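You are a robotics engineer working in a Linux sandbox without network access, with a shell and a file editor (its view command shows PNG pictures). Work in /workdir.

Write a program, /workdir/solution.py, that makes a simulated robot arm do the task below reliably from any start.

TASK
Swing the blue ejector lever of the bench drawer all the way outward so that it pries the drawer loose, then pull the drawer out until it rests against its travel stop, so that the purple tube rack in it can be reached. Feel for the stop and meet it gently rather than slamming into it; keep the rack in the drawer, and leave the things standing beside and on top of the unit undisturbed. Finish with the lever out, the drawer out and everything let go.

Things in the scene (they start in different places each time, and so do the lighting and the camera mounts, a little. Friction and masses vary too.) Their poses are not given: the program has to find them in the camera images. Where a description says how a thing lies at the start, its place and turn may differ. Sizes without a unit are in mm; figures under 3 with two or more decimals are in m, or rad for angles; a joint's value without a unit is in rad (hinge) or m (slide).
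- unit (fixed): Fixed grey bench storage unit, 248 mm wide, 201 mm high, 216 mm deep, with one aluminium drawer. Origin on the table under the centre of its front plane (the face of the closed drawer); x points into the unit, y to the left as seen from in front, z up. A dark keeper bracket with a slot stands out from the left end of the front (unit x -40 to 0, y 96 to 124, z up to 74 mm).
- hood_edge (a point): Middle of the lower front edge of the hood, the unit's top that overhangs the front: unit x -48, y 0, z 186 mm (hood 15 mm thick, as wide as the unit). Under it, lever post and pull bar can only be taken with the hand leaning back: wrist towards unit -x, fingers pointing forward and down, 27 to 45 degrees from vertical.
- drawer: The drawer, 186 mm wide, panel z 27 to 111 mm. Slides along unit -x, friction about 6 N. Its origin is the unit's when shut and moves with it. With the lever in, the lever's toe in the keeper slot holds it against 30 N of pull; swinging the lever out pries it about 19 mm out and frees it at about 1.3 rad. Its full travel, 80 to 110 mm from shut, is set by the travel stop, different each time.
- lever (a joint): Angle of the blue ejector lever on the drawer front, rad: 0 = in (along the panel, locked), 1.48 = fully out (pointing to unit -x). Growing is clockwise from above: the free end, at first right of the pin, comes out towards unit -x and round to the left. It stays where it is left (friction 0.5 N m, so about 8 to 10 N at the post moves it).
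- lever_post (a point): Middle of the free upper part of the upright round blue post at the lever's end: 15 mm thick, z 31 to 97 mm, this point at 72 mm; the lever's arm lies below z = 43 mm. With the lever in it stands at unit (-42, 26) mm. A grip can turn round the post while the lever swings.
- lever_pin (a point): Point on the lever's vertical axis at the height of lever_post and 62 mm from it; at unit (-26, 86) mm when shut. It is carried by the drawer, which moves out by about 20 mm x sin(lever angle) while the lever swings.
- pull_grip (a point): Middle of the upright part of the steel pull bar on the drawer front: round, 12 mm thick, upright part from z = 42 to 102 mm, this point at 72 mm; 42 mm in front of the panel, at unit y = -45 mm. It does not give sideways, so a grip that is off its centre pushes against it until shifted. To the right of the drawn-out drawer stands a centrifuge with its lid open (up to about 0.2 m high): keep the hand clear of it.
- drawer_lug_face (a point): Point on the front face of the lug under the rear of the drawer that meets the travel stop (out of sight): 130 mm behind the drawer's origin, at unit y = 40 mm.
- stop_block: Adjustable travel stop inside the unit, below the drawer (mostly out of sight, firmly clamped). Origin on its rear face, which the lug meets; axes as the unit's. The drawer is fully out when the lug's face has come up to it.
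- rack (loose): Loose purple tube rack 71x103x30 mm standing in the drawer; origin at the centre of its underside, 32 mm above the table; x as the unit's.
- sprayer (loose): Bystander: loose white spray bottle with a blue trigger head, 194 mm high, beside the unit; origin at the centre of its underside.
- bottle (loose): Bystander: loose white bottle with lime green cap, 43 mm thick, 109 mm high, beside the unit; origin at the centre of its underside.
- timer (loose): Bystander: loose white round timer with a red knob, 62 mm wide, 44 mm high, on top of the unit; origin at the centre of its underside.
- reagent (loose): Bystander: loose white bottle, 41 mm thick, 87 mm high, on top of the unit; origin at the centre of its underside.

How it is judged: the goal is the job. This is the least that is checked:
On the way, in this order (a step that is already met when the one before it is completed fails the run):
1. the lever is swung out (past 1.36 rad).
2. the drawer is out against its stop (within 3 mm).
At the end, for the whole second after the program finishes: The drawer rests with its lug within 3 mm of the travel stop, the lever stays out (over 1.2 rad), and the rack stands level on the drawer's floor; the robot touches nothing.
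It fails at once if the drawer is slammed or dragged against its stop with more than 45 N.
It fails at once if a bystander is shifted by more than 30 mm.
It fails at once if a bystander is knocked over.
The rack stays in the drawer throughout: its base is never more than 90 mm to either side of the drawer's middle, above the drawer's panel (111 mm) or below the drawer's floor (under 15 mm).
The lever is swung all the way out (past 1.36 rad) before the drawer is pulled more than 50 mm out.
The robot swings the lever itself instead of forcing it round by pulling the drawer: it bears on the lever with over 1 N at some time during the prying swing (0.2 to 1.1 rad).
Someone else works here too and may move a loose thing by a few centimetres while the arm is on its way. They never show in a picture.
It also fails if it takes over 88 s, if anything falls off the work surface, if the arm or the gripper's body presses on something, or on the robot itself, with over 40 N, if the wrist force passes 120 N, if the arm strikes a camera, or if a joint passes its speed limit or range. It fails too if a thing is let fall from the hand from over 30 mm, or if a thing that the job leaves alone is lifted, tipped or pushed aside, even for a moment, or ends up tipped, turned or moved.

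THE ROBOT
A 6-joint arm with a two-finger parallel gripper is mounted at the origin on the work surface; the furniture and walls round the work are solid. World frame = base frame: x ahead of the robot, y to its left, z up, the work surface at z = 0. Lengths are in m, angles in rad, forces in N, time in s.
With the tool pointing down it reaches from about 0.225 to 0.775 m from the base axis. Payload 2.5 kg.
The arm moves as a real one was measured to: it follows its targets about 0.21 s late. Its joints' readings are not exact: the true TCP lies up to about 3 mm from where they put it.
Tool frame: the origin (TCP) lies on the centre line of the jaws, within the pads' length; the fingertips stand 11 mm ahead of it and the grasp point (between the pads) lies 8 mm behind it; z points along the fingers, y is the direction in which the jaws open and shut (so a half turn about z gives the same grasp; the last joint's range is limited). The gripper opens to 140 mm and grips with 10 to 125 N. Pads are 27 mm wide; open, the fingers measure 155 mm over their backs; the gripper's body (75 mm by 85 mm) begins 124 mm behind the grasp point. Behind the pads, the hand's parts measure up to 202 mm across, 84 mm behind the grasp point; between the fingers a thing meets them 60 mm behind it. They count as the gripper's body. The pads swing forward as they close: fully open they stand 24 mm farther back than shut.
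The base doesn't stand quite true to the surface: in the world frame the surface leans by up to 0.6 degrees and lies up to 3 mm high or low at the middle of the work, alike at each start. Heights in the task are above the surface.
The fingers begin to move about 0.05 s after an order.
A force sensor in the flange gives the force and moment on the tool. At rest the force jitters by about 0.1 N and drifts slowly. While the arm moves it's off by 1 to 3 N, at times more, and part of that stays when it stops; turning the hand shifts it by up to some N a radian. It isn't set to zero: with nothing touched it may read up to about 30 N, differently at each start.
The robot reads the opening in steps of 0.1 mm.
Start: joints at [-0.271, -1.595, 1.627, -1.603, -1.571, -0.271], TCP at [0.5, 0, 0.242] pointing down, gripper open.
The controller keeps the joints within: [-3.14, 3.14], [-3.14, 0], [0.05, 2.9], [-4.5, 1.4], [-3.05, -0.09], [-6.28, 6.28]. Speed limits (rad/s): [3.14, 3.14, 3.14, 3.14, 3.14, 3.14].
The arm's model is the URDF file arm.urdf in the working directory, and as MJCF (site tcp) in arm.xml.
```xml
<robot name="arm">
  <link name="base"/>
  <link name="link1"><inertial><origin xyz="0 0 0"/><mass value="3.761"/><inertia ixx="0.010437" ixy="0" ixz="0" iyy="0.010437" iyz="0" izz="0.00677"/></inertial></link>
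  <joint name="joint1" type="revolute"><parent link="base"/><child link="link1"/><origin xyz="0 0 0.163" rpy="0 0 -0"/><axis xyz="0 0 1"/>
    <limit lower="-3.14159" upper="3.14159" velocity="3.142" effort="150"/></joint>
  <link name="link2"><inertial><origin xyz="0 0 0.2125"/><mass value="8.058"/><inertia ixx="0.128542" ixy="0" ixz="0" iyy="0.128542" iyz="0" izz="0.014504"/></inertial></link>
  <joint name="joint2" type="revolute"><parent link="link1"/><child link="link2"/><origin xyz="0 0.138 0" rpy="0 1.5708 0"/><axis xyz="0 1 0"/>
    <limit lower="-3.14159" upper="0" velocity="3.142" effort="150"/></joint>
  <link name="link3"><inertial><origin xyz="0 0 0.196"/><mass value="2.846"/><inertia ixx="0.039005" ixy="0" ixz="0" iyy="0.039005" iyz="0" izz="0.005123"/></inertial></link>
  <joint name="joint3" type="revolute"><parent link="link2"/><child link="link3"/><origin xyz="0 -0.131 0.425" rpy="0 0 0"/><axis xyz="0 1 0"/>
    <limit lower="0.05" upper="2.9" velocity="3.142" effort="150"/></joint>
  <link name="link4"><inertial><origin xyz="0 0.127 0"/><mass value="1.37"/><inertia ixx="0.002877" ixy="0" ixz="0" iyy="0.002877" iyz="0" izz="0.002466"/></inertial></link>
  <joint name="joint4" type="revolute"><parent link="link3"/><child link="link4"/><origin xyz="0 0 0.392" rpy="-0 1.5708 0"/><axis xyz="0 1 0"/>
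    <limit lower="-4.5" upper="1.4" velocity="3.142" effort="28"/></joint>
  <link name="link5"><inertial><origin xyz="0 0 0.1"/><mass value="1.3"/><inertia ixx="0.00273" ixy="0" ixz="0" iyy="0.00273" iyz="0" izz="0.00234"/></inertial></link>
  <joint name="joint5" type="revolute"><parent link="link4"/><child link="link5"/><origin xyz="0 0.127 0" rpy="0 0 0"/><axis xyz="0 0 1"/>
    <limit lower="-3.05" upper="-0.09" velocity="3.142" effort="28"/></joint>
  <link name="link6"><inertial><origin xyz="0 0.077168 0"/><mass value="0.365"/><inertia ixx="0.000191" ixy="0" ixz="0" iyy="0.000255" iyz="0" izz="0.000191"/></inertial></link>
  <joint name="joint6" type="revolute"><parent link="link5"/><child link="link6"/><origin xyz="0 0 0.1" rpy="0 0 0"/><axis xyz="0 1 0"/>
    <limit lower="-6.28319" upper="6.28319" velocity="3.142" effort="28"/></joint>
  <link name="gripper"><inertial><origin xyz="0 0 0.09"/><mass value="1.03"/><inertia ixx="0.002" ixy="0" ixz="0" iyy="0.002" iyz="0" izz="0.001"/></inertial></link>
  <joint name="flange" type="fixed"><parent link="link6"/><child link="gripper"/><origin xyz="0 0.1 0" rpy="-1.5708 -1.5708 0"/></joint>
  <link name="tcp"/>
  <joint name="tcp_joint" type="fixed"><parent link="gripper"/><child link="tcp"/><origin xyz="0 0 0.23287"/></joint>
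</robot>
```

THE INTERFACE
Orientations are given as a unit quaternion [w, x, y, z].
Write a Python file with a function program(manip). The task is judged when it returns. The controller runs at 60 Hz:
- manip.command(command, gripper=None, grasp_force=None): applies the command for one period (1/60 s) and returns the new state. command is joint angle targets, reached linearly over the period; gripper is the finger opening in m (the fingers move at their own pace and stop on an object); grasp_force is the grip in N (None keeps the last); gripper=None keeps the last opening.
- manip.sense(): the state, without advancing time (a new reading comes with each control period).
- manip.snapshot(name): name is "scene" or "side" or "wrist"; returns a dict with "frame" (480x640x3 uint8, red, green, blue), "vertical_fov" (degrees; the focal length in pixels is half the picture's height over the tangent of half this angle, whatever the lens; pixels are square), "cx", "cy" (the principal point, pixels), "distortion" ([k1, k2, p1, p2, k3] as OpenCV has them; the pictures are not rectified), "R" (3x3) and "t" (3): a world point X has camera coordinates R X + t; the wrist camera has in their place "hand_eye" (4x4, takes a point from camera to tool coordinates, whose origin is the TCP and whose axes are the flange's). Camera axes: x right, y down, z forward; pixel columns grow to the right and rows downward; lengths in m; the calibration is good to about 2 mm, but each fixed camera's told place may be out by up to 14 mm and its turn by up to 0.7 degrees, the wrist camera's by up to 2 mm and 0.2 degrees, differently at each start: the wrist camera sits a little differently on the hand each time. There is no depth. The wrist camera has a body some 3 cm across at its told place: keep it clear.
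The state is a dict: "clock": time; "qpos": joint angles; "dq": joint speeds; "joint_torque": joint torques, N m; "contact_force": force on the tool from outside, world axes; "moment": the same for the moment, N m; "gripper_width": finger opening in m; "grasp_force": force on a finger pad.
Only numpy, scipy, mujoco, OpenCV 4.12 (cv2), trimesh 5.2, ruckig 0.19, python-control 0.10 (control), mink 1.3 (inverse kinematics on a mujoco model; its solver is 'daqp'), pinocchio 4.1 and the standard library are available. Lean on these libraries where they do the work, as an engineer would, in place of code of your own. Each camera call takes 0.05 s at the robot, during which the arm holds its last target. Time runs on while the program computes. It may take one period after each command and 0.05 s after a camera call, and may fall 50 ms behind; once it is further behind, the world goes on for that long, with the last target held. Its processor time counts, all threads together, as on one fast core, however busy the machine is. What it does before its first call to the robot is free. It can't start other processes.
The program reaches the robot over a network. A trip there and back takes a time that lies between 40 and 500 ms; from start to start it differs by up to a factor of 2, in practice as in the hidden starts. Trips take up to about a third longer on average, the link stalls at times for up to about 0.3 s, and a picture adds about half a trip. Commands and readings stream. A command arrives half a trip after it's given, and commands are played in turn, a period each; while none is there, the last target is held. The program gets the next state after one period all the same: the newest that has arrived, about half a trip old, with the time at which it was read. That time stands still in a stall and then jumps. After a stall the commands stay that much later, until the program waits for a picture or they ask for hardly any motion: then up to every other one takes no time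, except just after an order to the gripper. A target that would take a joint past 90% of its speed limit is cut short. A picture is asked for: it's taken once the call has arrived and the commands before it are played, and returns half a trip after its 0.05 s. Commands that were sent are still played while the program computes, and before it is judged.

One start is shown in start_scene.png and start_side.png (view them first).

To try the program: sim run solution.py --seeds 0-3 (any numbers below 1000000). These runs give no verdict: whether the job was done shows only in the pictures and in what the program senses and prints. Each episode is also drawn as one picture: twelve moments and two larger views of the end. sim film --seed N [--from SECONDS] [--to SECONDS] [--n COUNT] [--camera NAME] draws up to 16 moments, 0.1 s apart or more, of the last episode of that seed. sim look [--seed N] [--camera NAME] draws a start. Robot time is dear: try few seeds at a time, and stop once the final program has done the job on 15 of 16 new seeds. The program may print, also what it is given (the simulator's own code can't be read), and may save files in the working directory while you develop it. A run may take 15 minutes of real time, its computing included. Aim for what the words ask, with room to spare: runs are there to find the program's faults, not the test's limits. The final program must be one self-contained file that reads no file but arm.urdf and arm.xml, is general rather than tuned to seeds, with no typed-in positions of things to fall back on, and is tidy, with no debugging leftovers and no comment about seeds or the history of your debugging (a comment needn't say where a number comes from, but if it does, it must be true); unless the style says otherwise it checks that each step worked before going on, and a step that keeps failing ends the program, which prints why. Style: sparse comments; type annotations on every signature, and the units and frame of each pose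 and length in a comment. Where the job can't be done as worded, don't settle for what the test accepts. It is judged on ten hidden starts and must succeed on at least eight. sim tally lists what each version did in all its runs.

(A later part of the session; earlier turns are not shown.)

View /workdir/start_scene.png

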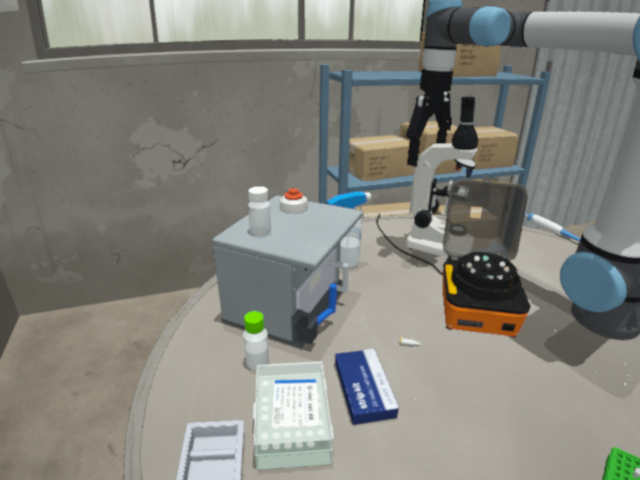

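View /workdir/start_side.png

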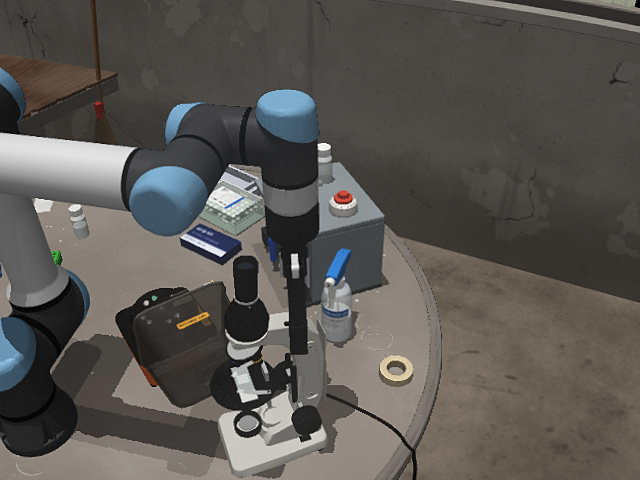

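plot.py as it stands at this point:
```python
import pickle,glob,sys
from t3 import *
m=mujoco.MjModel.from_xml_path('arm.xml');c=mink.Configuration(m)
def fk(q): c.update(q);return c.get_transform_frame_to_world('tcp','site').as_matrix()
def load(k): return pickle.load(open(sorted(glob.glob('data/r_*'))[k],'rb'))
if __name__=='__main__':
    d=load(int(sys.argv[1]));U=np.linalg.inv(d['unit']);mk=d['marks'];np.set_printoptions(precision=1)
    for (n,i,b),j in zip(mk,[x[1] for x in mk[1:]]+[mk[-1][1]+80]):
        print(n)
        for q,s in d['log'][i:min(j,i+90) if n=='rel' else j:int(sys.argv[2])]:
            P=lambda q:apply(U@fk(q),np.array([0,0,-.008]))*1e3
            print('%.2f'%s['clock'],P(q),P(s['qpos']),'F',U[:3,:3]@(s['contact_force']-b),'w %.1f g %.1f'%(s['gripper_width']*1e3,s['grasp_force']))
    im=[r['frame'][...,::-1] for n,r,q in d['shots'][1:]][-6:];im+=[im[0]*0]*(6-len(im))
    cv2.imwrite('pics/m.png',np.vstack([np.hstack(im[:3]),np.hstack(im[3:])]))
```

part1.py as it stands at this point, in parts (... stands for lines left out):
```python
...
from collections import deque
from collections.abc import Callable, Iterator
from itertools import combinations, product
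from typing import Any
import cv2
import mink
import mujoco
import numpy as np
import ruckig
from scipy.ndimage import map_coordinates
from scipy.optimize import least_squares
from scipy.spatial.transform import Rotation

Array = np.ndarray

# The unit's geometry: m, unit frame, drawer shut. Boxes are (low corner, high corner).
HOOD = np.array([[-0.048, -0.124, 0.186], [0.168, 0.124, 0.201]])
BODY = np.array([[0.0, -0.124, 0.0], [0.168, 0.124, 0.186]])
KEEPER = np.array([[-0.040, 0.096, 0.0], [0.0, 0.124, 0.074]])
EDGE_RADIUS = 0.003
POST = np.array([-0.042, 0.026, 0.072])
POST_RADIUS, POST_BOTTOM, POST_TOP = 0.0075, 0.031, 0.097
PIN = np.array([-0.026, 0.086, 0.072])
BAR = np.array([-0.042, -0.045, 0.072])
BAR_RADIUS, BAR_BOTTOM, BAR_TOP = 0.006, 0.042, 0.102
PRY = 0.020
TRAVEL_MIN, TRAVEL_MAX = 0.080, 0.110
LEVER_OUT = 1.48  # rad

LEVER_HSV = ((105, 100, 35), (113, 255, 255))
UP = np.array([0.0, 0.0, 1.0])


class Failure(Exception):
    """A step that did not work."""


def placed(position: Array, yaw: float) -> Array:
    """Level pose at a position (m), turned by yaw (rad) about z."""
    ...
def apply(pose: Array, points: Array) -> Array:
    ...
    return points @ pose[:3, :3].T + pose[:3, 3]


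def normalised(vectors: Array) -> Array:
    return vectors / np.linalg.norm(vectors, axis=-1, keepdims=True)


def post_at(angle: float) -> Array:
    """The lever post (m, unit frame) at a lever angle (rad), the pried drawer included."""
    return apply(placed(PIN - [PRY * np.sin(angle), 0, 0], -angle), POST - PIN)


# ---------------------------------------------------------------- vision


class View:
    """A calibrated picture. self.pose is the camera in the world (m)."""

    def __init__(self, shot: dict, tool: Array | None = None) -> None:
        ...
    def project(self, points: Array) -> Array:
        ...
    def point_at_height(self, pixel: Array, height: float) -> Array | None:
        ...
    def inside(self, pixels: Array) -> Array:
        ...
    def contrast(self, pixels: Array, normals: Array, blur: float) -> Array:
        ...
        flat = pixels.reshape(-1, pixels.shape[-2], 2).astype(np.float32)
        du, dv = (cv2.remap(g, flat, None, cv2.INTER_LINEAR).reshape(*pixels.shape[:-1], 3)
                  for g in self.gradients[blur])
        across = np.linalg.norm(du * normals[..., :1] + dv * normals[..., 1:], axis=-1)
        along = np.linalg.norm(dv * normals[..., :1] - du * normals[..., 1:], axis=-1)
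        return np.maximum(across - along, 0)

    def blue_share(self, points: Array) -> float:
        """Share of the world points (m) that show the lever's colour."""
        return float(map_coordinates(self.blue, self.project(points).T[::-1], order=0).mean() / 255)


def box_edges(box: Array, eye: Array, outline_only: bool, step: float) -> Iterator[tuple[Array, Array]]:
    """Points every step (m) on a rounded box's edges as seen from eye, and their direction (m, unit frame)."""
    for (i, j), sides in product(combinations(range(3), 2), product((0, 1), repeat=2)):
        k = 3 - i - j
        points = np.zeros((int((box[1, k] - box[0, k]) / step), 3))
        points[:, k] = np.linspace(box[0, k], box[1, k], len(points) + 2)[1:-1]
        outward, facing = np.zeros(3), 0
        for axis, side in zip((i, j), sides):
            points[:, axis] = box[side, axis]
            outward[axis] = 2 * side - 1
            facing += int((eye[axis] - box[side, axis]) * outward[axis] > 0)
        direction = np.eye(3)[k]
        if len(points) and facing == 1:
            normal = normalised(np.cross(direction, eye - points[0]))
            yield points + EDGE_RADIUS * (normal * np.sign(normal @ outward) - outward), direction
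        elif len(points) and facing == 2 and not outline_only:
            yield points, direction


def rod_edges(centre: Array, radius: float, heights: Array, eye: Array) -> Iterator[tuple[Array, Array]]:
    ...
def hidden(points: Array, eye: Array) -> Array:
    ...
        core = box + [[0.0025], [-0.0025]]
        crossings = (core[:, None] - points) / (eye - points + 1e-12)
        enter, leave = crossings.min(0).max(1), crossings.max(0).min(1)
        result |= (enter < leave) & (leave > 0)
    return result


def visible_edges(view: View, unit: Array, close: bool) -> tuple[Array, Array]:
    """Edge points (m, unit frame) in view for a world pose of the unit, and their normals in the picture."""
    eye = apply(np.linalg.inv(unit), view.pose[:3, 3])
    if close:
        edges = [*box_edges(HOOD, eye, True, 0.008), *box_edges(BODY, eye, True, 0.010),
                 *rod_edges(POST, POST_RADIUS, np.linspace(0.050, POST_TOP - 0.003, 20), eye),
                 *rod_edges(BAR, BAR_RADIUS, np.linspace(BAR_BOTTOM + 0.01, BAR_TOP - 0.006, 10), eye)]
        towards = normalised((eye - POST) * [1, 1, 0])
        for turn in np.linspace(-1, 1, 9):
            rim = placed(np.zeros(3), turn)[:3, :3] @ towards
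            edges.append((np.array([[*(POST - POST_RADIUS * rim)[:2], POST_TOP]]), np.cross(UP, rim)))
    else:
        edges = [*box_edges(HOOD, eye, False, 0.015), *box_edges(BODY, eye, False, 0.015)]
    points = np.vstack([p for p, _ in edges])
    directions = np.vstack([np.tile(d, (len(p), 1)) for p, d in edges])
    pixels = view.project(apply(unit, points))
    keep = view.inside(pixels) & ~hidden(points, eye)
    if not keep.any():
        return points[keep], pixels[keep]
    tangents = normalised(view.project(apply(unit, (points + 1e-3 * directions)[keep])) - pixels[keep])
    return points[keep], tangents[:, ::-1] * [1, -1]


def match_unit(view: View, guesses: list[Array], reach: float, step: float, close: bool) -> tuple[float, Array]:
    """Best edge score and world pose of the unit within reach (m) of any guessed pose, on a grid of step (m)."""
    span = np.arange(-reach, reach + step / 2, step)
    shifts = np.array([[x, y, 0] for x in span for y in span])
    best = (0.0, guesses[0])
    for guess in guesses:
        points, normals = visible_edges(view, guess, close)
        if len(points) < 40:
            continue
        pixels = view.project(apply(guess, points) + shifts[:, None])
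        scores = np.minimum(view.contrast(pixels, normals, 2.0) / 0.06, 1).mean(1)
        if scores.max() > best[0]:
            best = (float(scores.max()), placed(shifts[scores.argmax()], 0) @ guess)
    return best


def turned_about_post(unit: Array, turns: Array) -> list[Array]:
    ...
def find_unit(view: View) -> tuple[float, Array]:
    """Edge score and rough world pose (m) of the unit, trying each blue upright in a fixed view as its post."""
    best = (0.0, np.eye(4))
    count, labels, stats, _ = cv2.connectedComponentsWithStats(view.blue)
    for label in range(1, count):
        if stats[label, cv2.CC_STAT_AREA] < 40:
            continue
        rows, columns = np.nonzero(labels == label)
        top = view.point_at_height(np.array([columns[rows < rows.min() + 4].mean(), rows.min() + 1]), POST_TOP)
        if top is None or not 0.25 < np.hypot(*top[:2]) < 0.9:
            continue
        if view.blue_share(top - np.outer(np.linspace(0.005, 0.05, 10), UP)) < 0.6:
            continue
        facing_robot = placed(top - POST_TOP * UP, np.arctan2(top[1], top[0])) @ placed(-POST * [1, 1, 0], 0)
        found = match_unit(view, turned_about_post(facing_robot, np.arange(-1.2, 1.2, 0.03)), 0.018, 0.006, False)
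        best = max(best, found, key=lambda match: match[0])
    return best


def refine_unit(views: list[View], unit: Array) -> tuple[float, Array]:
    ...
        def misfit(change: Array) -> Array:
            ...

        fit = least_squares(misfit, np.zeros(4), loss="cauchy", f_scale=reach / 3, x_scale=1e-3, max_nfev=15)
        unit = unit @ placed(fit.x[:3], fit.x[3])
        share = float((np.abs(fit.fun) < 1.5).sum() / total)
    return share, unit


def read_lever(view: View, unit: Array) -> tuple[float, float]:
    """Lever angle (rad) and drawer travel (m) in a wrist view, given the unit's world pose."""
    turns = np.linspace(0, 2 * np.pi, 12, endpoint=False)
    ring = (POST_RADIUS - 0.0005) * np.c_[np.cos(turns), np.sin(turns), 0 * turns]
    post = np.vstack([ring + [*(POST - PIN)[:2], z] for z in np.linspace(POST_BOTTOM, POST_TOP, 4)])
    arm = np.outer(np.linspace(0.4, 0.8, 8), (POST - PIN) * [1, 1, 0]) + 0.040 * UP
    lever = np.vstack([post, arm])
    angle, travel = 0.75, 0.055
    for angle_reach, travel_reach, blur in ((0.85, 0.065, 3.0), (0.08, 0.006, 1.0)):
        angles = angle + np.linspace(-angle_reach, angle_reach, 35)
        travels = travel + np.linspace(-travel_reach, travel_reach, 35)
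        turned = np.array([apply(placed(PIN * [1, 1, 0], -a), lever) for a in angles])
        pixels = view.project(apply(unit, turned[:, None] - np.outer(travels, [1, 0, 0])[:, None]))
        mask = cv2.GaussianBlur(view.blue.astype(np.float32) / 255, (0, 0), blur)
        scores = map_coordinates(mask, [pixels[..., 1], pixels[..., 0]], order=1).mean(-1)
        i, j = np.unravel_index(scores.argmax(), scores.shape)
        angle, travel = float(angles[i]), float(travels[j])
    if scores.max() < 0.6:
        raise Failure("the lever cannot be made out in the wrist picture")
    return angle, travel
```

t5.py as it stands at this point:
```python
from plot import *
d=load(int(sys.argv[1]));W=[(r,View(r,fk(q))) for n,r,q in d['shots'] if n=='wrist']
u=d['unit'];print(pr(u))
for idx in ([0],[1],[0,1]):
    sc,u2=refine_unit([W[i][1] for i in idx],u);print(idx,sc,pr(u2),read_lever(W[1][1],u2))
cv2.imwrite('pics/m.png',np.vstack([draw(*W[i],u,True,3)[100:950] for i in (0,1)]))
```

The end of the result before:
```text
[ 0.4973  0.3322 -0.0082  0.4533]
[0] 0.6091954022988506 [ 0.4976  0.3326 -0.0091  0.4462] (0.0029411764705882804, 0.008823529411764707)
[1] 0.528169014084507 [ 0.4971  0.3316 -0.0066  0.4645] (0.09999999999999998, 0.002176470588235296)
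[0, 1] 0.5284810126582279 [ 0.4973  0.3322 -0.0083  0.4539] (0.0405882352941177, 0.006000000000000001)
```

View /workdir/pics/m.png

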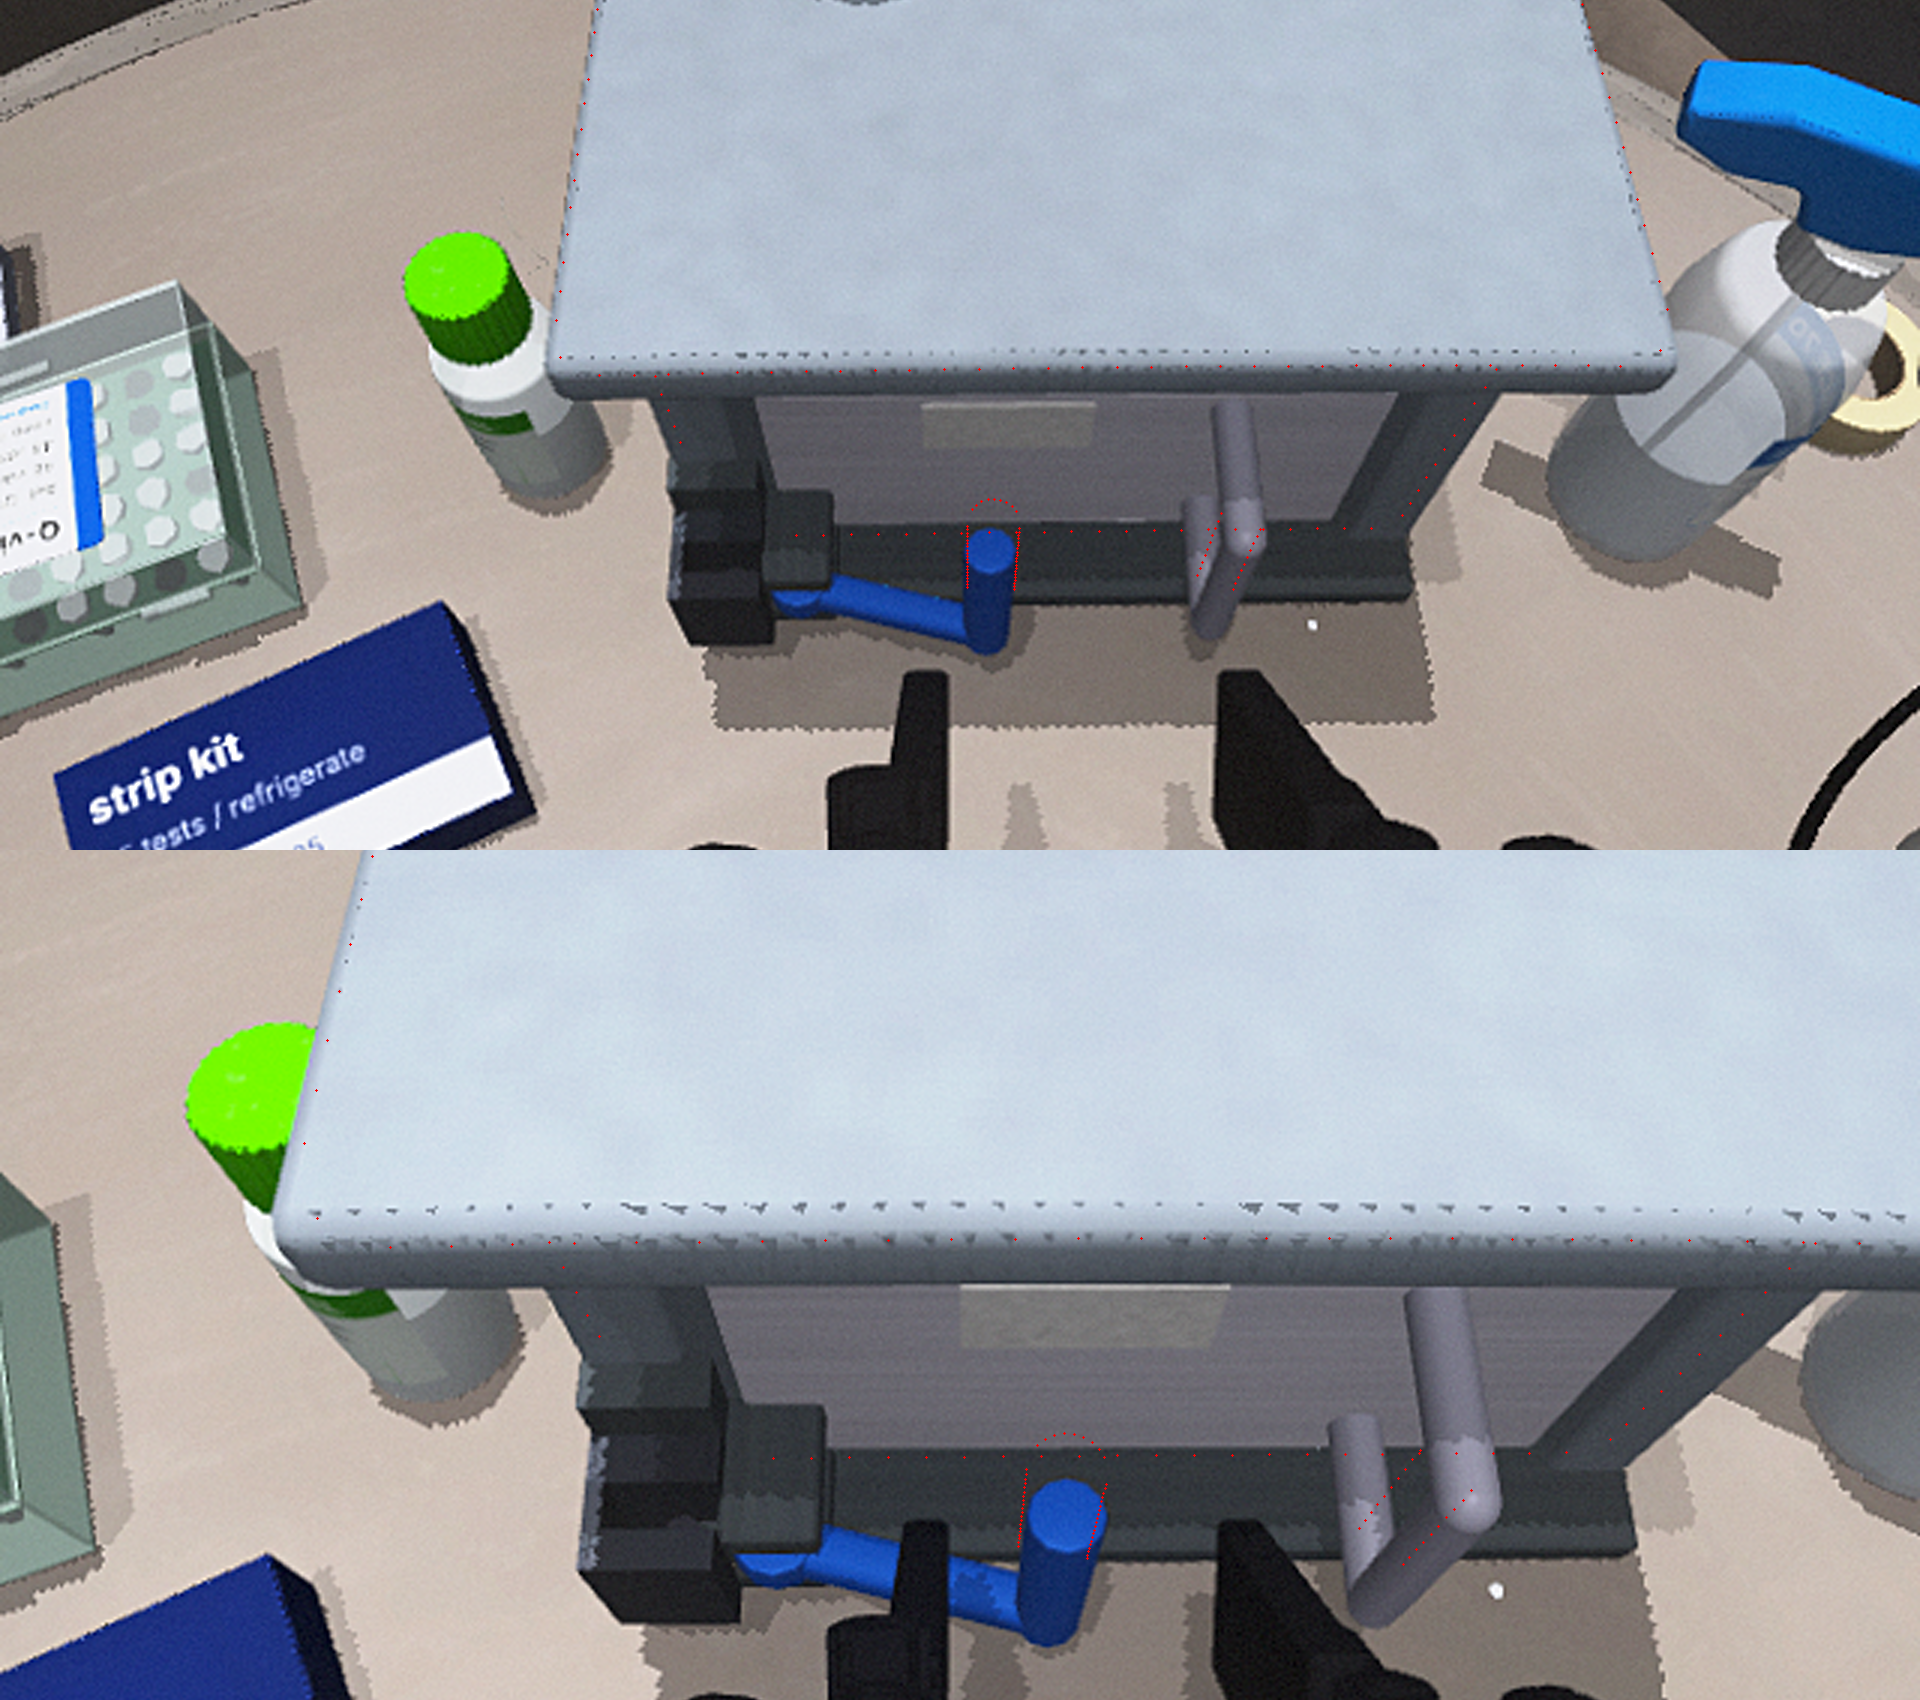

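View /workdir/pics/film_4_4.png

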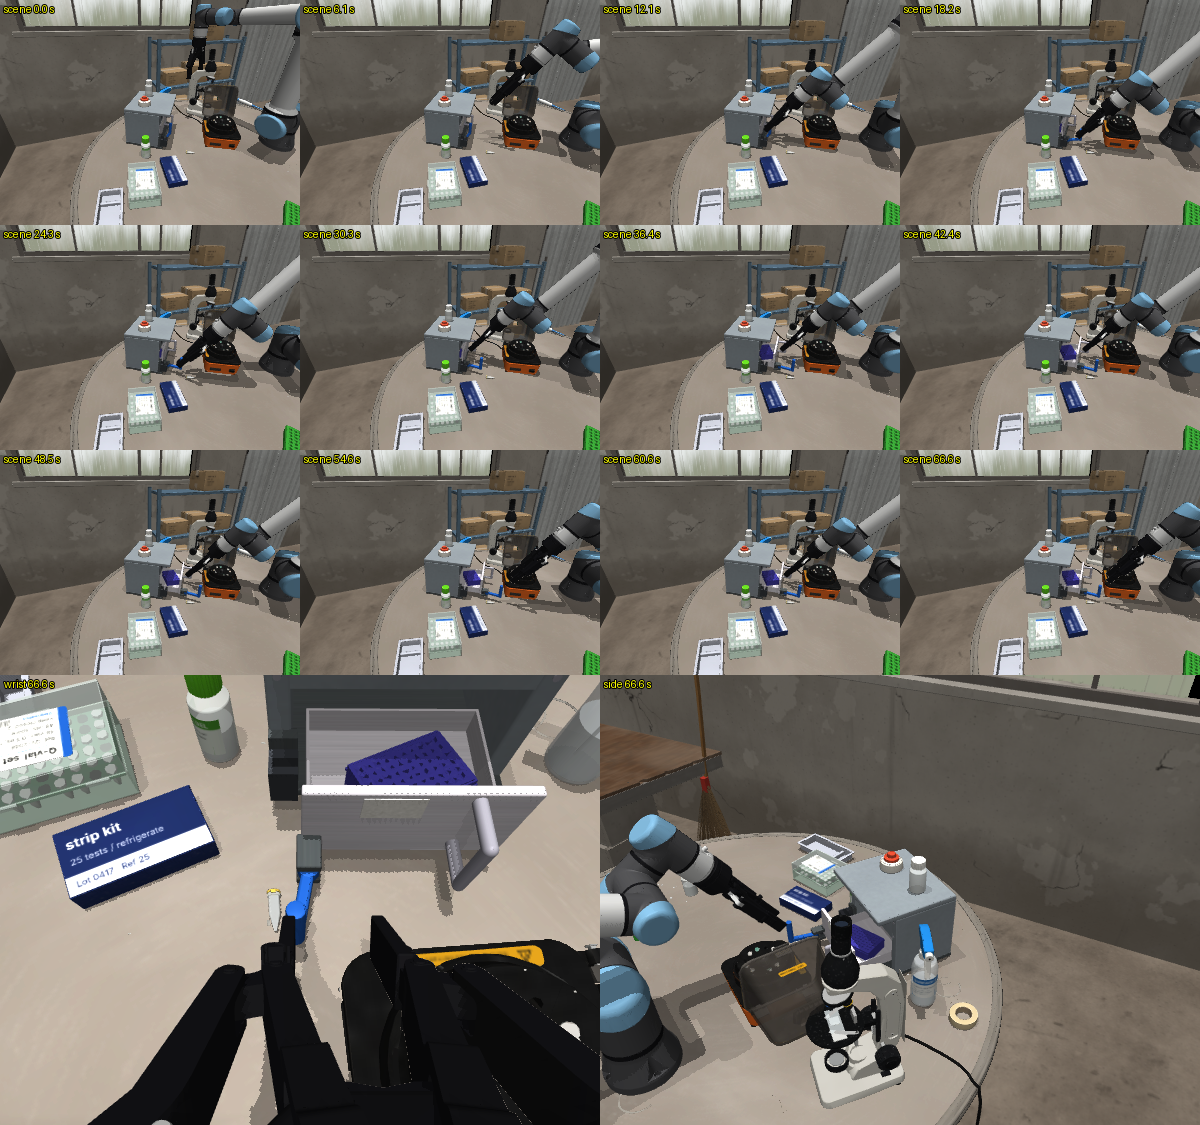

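```bash
cd /workdir; python - <<'E'
s=open('part1.py').read()
s=s.replace("EDGE_RADIUS = 0.003\n","PANEL_HALF_WIDTH, PANEL_BOTTOM, PANEL_TOP = 0.093, 0.027, 0.111\nEDGE_RADIUS = 0.003\n")
a=s.index("def visible_edges");b=s.index("    points = np.vstack([p for p, _ in edges])")
s=s[:a]+'''def front_edges(eye: Array) -> Iterator[tuple[Array, Array]]:
    """Edge points that show well from above the front, and their direction (m, unit frame)."""
    yield from box_edges(HOOD, eye, True, 0.010)
    yield from (edge for edge in box_edges(BODY, eye, True, 0.008) if edge[1][2])
    yield from rod_edges(POST, POST_RADIUS, np.linspace(0.050, POST_TOP - 0.003, 14), eye)
    yield from rod_edges(BAR, BAR_RADIUS, np.linspace(BAR_BOTTOM + 0.01, BAR_TOP - 0.006, 8), eye)
    towards = normalised((eye - POST) * [1, 1, 0])
    for turn, (side, height) in product(np.linspace(-0.9, 0.9, 11), ((-1, POST_TOP), (1, POST_BOTTOM))):
        rim = apply(placed(np.zeros(3), turn), side * towards)
        yield np.array([[*(POST + POST_RADIUS * rim)[:2], height]]), np.cross(UP, rim)
    across = np.array([0.0, 1.0, 0.0])
    yield np.outer(np.linspace(-0.9, 0.7, 16) * PANEL_HALF_WIDTH, across) + PANEL_BOTTOM * UP, across
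    for side, bottom in ((-1, PANEL_BOTTOM + 0.005), (1, KEEPER[1, 2])):
        yield np.outer(np.linspace(bottom, PANEL_TOP - 0.005, 8), UP) + side * PANEL_HALF_WIDTH * across, UP


def lever_points(angle: float) -> Array:
    """Points on the lever's post and arm (m, unit frame, drawer shut) at a lever angle (rad)."""
    turns = np.linspace(0, 2 * np.pi, 12, endpoint=False)
    ring = POST_RADIUS * np.c_[np.cos(turns), np.sin(turns), 0 * turns]
    post = [ring + [*(POST - PIN)[:2], z] for z in np.linspace(POST_BOTTOM, POST_TOP, 4)]
    arm = np.outer(np.linspace(0.4, 0.8, 8), POST - PIN) + 0.040 * UP
    return apply(placed(PIN * [1, 1, 0], -angle), np.vstack([*post, arm]))


def visible_edges(view: View, unit: Array, close: bool) -> tuple[Array, Array]:
    """Edge points (m, unit frame) in view for a world pose of the unit, and their normals in the picture."""
    eye = apply(np.linalg.inv(unit), view.pose[:3, 3])
    if close:
        edges = list(front_edges(eye))
    else:
        edges = [*box_edges(HOOD, eye, False, 0.015), *box_edges(BODY, eye, False, 0.015)]
'''+s[b:]
a=s.index("    def blue_share");b=s.index("def box_edges")
s=s[:a]+'''    def blue_share(self, points: Array, blur: float) -> Array:
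        """How much of each set of world points (m) shows the lever's colour; blur is in pixels."""
        pixels = self.project(points)
        mask = cv2.GaussianBlur(self.blue.astype(np.float32) / 255, (0, 0), blur)
        return map_coordinates(mask, [pixels[..., 1], pixels[..., 0]], order=1).mean(-1)


'''+s[b:]
s=s.replace("np.linspace(0.005, 0.05, 10), UP)) < 0.6","np.linspace(0.005, 0.05, 10), UP), 0.5) < 0.5")
s=s.replace('''0.06, 1).mean(1)
''','''0.06, 1).mean(1)
        if close:
            scores += view.blue_share(apply(guess, lever_points(0.0)) + shifts[:, None], 2.0)
''')
a=s.index("    turns = np.linspace(0, 2 * np.pi, 12, endpoint=False)\n    ring = (POST_RADIUS - 0.0005)");b=s.index("    angle, travel = 0.75")
s=s[:a]+s[b:]
a=s.index("        turned = np.array([apply(placed(PIN");b=s.index("        i, j = np.unr")
s=s[:a]+'''        levers = np.array([lever_points(a) for a in angles])[:, None] - np.outer(travels, [1, 0, 0])[:, None]
        scores = view.blue_share(apply(unit, levers), blur)
'''+s[b:]
open('part1.py','w').write(s)
E
cat > t5.py <<'E'
from plot import *
for k in sys.argv[1:]:
    d=load(int(k));W=[(r,View(r,fk(q))) for n,r,q in d['shots'] if n=='wrist']
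    sc,u=find_unit(View(d['shots'][0][1]));print(k,sc,pr(u))
    sc,u=match_unit(W[0][1], turned_about_post(u, np.arange(-0.2, 0.21, 0.025)), 0.04, 0.004, True);print(sc,pr(u))
    for idx in ([0],[1],[0,1]):
        sc,u=refine_unit([W[i][1] for i in idx],u);print(idx,sc,pr(u),np.array([read_lever(W[i][1],u) for i in (0,1,2)]).ravel())
cv2.imwrite('pics/m.png',np.vstack([draw(*W[i],u,True,3)[100:950] for i in (0,1)]))
E
python t5.py 0 1
```

View /workdir/pics/m.png

```text
0 0.7377178673622462 [ 0.5147  0.4278 -0.      0.2898]
1.5314251877379008 [ 0.51    0.4254 -0.      0.2398]
[0] 0.9186046511627907 [ 0.514   0.425  -0.0056  0.2546] [ 0.0294 -0.0031  0.     -0.002   0.8029  0.0105]
[1] 0.8698630136986302 [ 0.5142  0.4244 -0.0038  0.2522] [ 0.0576 -0.0038  0.0406 -0.0034  0.8124  0.0108]
[0, 1] 0.8773584905660378 [ 0.5139  0.4247 -0.0051  0.2538] [ 0.0388 -0.0038  0.02   -0.003   0.8076  0.0102]
1 0.8494323171682097 [ 0.5015  0.3222 -0.      0.4386]
1.5226760096612253 [ 0.4855  0.3302 -0.      0.4386]
[0] 0.953757225433526 [ 0.4896  0.3295 -0.0078  0.4457] [ 0.0359 -0.0034 -0.03    0.0001  1.3906  0.0015]
[1] 0.8680555555555556 [ 0.4891  0.3284 -0.0046  0.4466] [ 0.0671 -0.0048  0.0359 -0.0034  1.4453  0.0109]
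[0, 1] 0.8517350157728707 [ 0.489   0.3288 -0.0058  0.4487] [ 0.0529 -0.0048  0.0029 -0.002   1.4406  0.0102]
```

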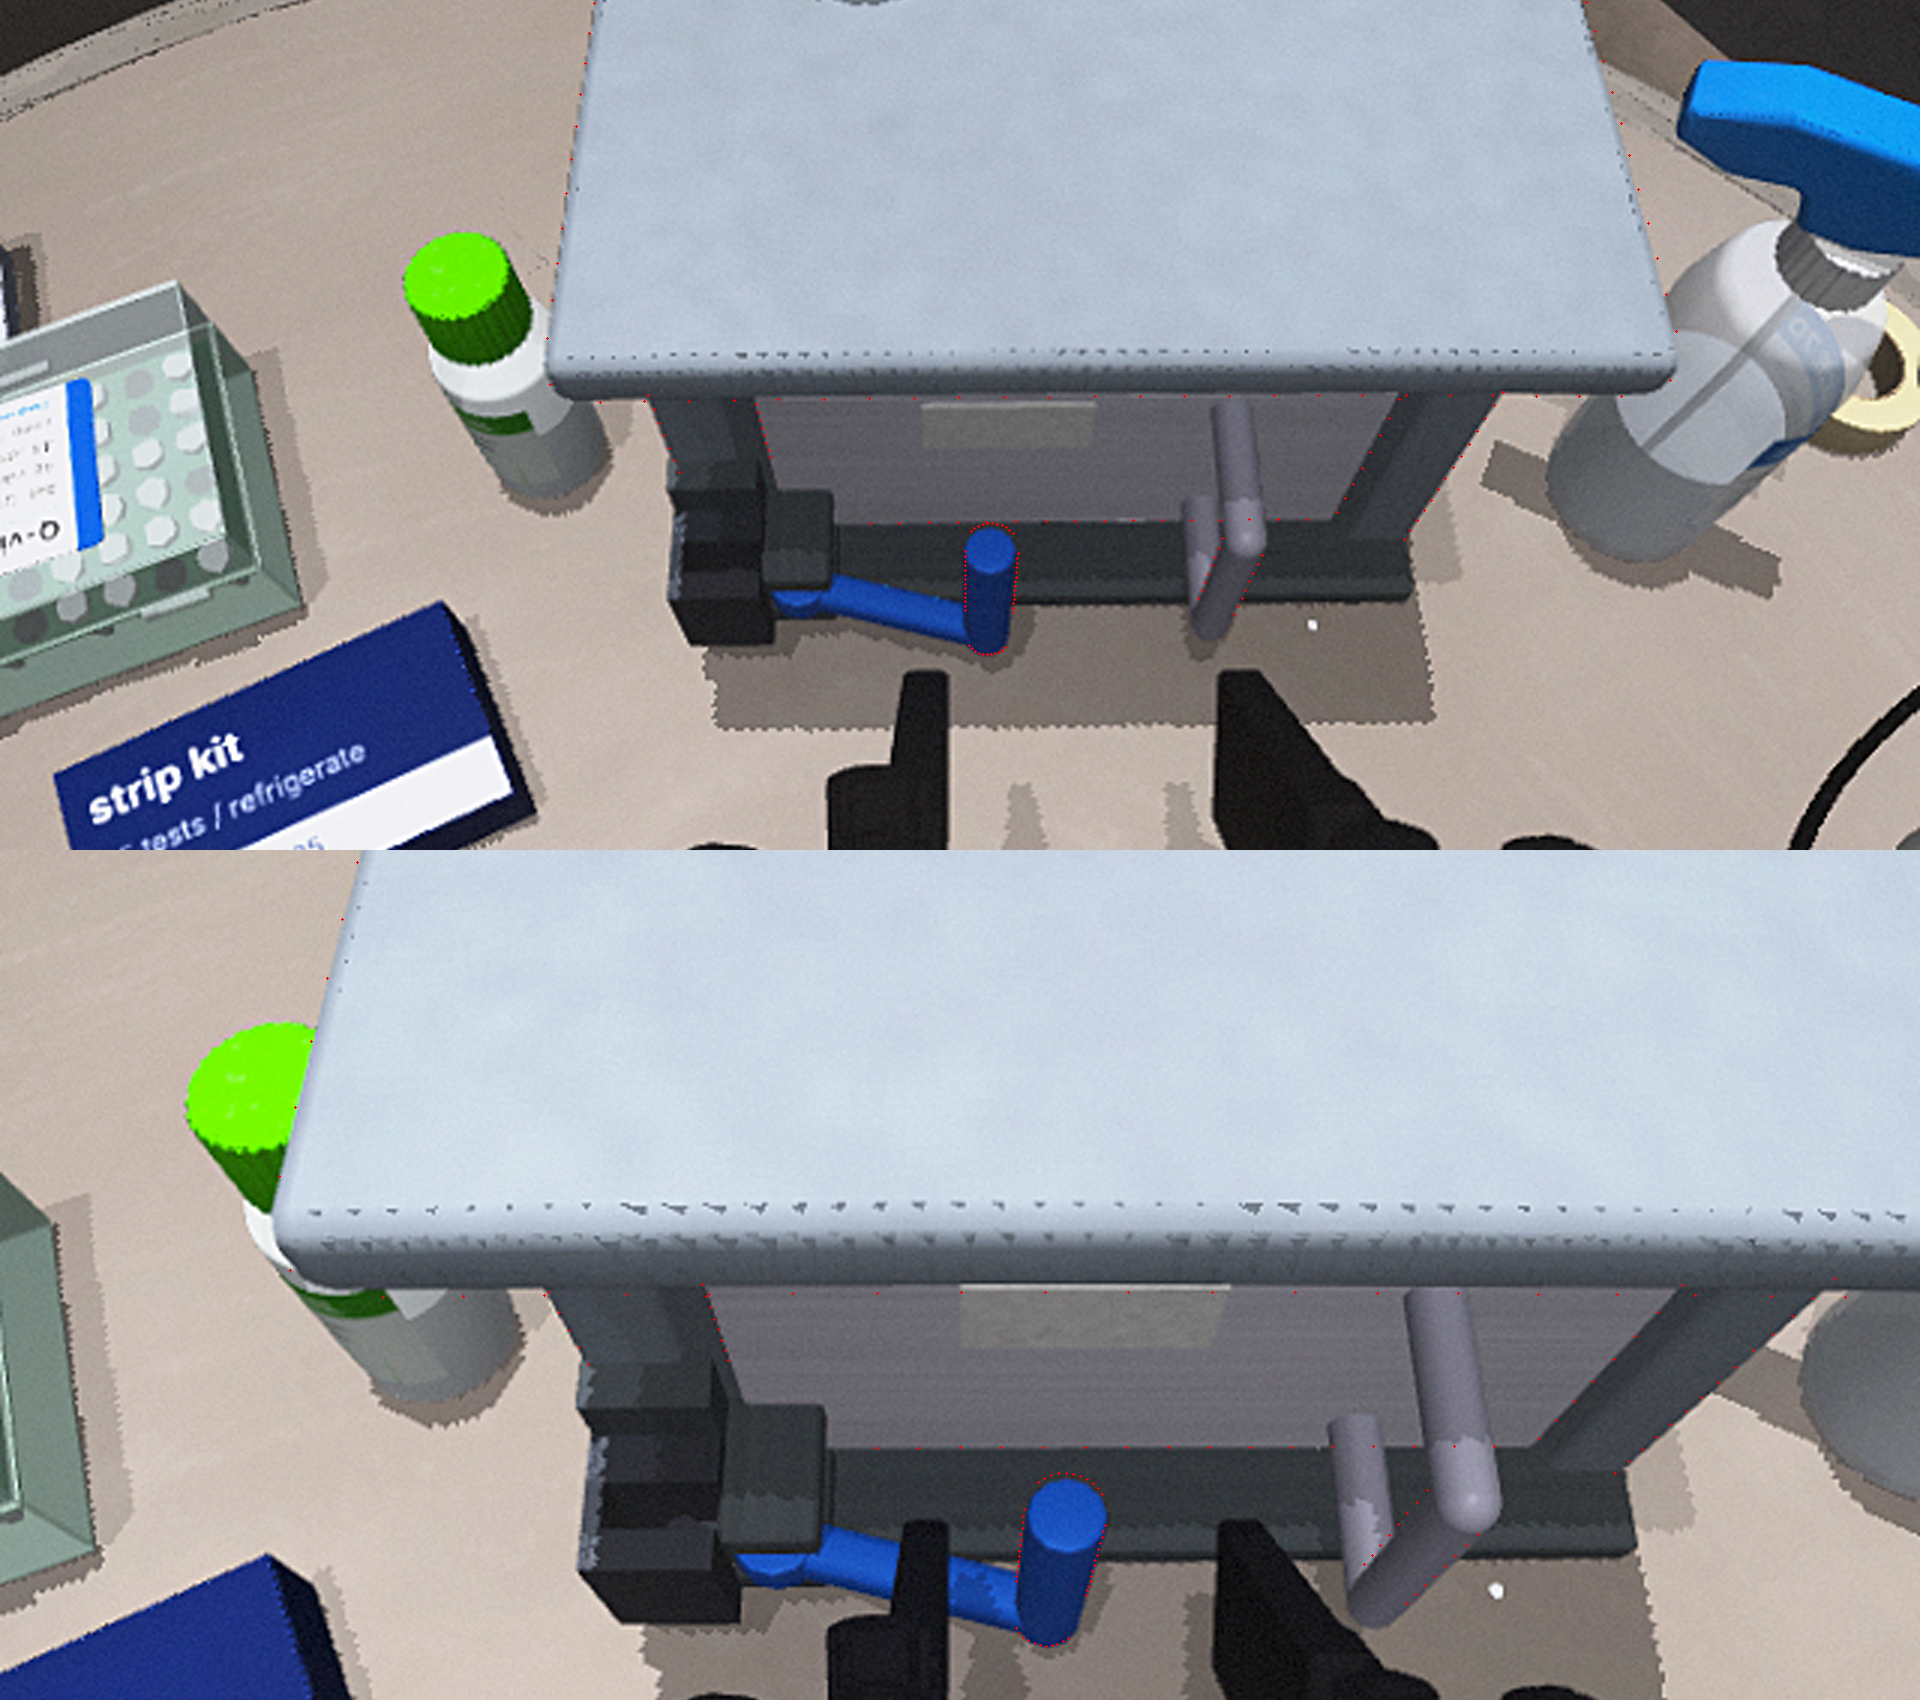

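```bash
cd /workdir; python - <<'E'
s=open('part1.py').read()
a=s.index("def lever_points");b=s.index("def visible_edges")
s=s[:a]+'''def post_outline(radius: float, eye: Array) -> Array:
    """Sides and foot of the shut lever's post as seen from eye, were its radius as given (m, unit frame)."""
    towards = normalised((eye - POST) * [1, 1, 0])
    foot = [apply(placed([*POST[:2], POST_BOTTOM], turn), radius * towards) for turn in np.linspace(-0.9, 0.9, 12)]
    return np.vstack([foot, *(points for points, _ in rod_edges(POST, radius, np.linspace(0.04, 0.09, 8), eye))])


def post_match(view: View, unit: Array, shifts: Array, blur: float) -> Array:
    """How well the post, moved by each of shifts (m, unit frame), is blue inside its outline and not outside."""
    eye = apply(np.linalg.inv(unit), view.pose[:3, 3]) - shifts.reshape(-1, 3).mean(0)
    inner, outer = (view.blue_share(apply(unit, post_outline(POST_RADIUS + margin, eye) + shifts[..., None, :]), blur)
                    for margin in (-0.003, 0.003))
    return inner - outer


'''+s[b:]
s=s.replace("view.blue_share(apply(guess, lever_points(0.0)) + shifts[:, None], 2.0)","post_match(view, guess, shifts @ guess[:3, :3], 1.5)")
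a=s.index("def read_lever")
s=s[:a]+'''def read_lever(view: View, unit: Array, travel: float) -> tuple[float, float]:
    """Lever angle (rad) and drawer travel (m) in a wrist view, given the unit's world pose and a guessed travel."""
    angle = LEVER_OUT / 2
    for angle_reach, travel_reach, blur in ((0.85, 0.06, 2.0), (0.08, 0.006, 1.5)):
        angles = angle + np.linspace(-angle_reach, angle_reach, 41)
        travels = np.maximum(travel + np.linspace(-travel_reach, travel_reach, 41), 0)
        posts = np.array([post_at(a, travels) for a in angles])
        scores = post_match(view, unit, posts - POST, blur)
        i, j = np.unravel_index(scores.argmax(), scores.shape)
        angle, travel = float(angles[i]), float(travels[j])
    if scores.max() < 0.5:
        raise Failure("the lever cannot be made out in the wrist picture")
    print(scores.max())
    return angle, travel
'''
a=s.index("def post_at");b=s.index("# ---------------------------------------------------------------- vision")
s=s[:a]+'''def post_at(angle: float, travel: float | Array) -> Array:
    """The lever post (m, unit frame) at a lever angle (rad) and drawer travel (m)."""
    return apply(placed(PIN, -angle), POST - PIN) + np.multiply.outer(travel, OUTWARD)


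'''+s[b:]
s=s.replace("UP = np.array([0.0, 0.0, 1.0])\n","UP = np.array([0.0, 0.0, 1.0])\nOUTWARD = np.array([-1.0, 0.0, 0.0])\n")
open('part1.py','w').write(s)
E
cat > t5.py <<'E'
from plot import *
ims=[]
for k in sys.argv[1:]:
    d=load(int(k));W=[(r,View(r,fk(q))) for n,r,q in d['shots'] if n=='wrist']
    sc,u=find_unit(View(d['shots'][0][1]));print(k,sc,pr(u))
    sc,u=match_unit(W[0][1], turned_about_post(u, np.arange(-0.2, 0.21, 0.025)), 0.04, 0.004, True);print(sc,pr(u))
    for idx in ([0],[0,1]):
        sc,u=refine_unit([W[i][1] for i in idx],u);print(idx,sc,pr(u))
    for i in range(4):
        a,t=read_lever(W[i][1],u,[0,0,.02,.07][i]);print(a,t)
        if i>1:
            im=draw(*W[i],u@placed(t*OUTWARD,0),True,2)
            for x in W[i][1].project(apply(u,post_outline(POST_RADIUS,apply(np.linalg.inv(u),W[i][1].pose[:3,3])-post_at(a,t)+POST)+post_at(a,t)-POST)): cv2.circle(im,tuple(np.round(x*2+.5).astype(int)),1,(0,255,0),-1)
            ims.append(im[:700,400:])
cv2.imwrite('pics/m.png',np.vstack([np.hstack(ims[i:i+2]) for i in range(0,len(ims),2)]))
E
python t5.py 0 1
```

View /workdir/pics/m.png

```text
0 0.7377178673622462 [ 0.5147  0.4278 -0.      0.2898]
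1.479911264383848 [ 0.514   0.4254 -0.      0.2398]
[0] 0.9244186046511628 [ 0.514   0.425  -0.0056  0.2548]
[0, 1] 0.8805031446540881 [ 0.5139  0.4247 -0.0051  0.2537]
0.8464179
-0.0010000000000000148 0.0
0.89071846
-0.007499999999999993 0.0
0.75431687
0.7985 0.012800000000000002
0.6717731
0.813 0.012700000000000012
1 0.8494323171682097 [ 0.5015  0.3222 -0.      0.4386]
1.4945729755310357 [ 0.4857  0.3286 -0.      0.4886]
[0] 0.9479768786127167 [ 0.4896  0.3295 -0.0079  0.445 ]
[0, 1] 0.8517350157728707 [ 0.489   0.3288 -0.0058  0.449 ]
0.834828
-0.005000000000000018 0.0
0.8896327
-0.011499999999999996 0.0006000000000000029
0.9407507
1.4625 0.016100000000000003
0.6412106
1.4505 0.10030000000000001
```

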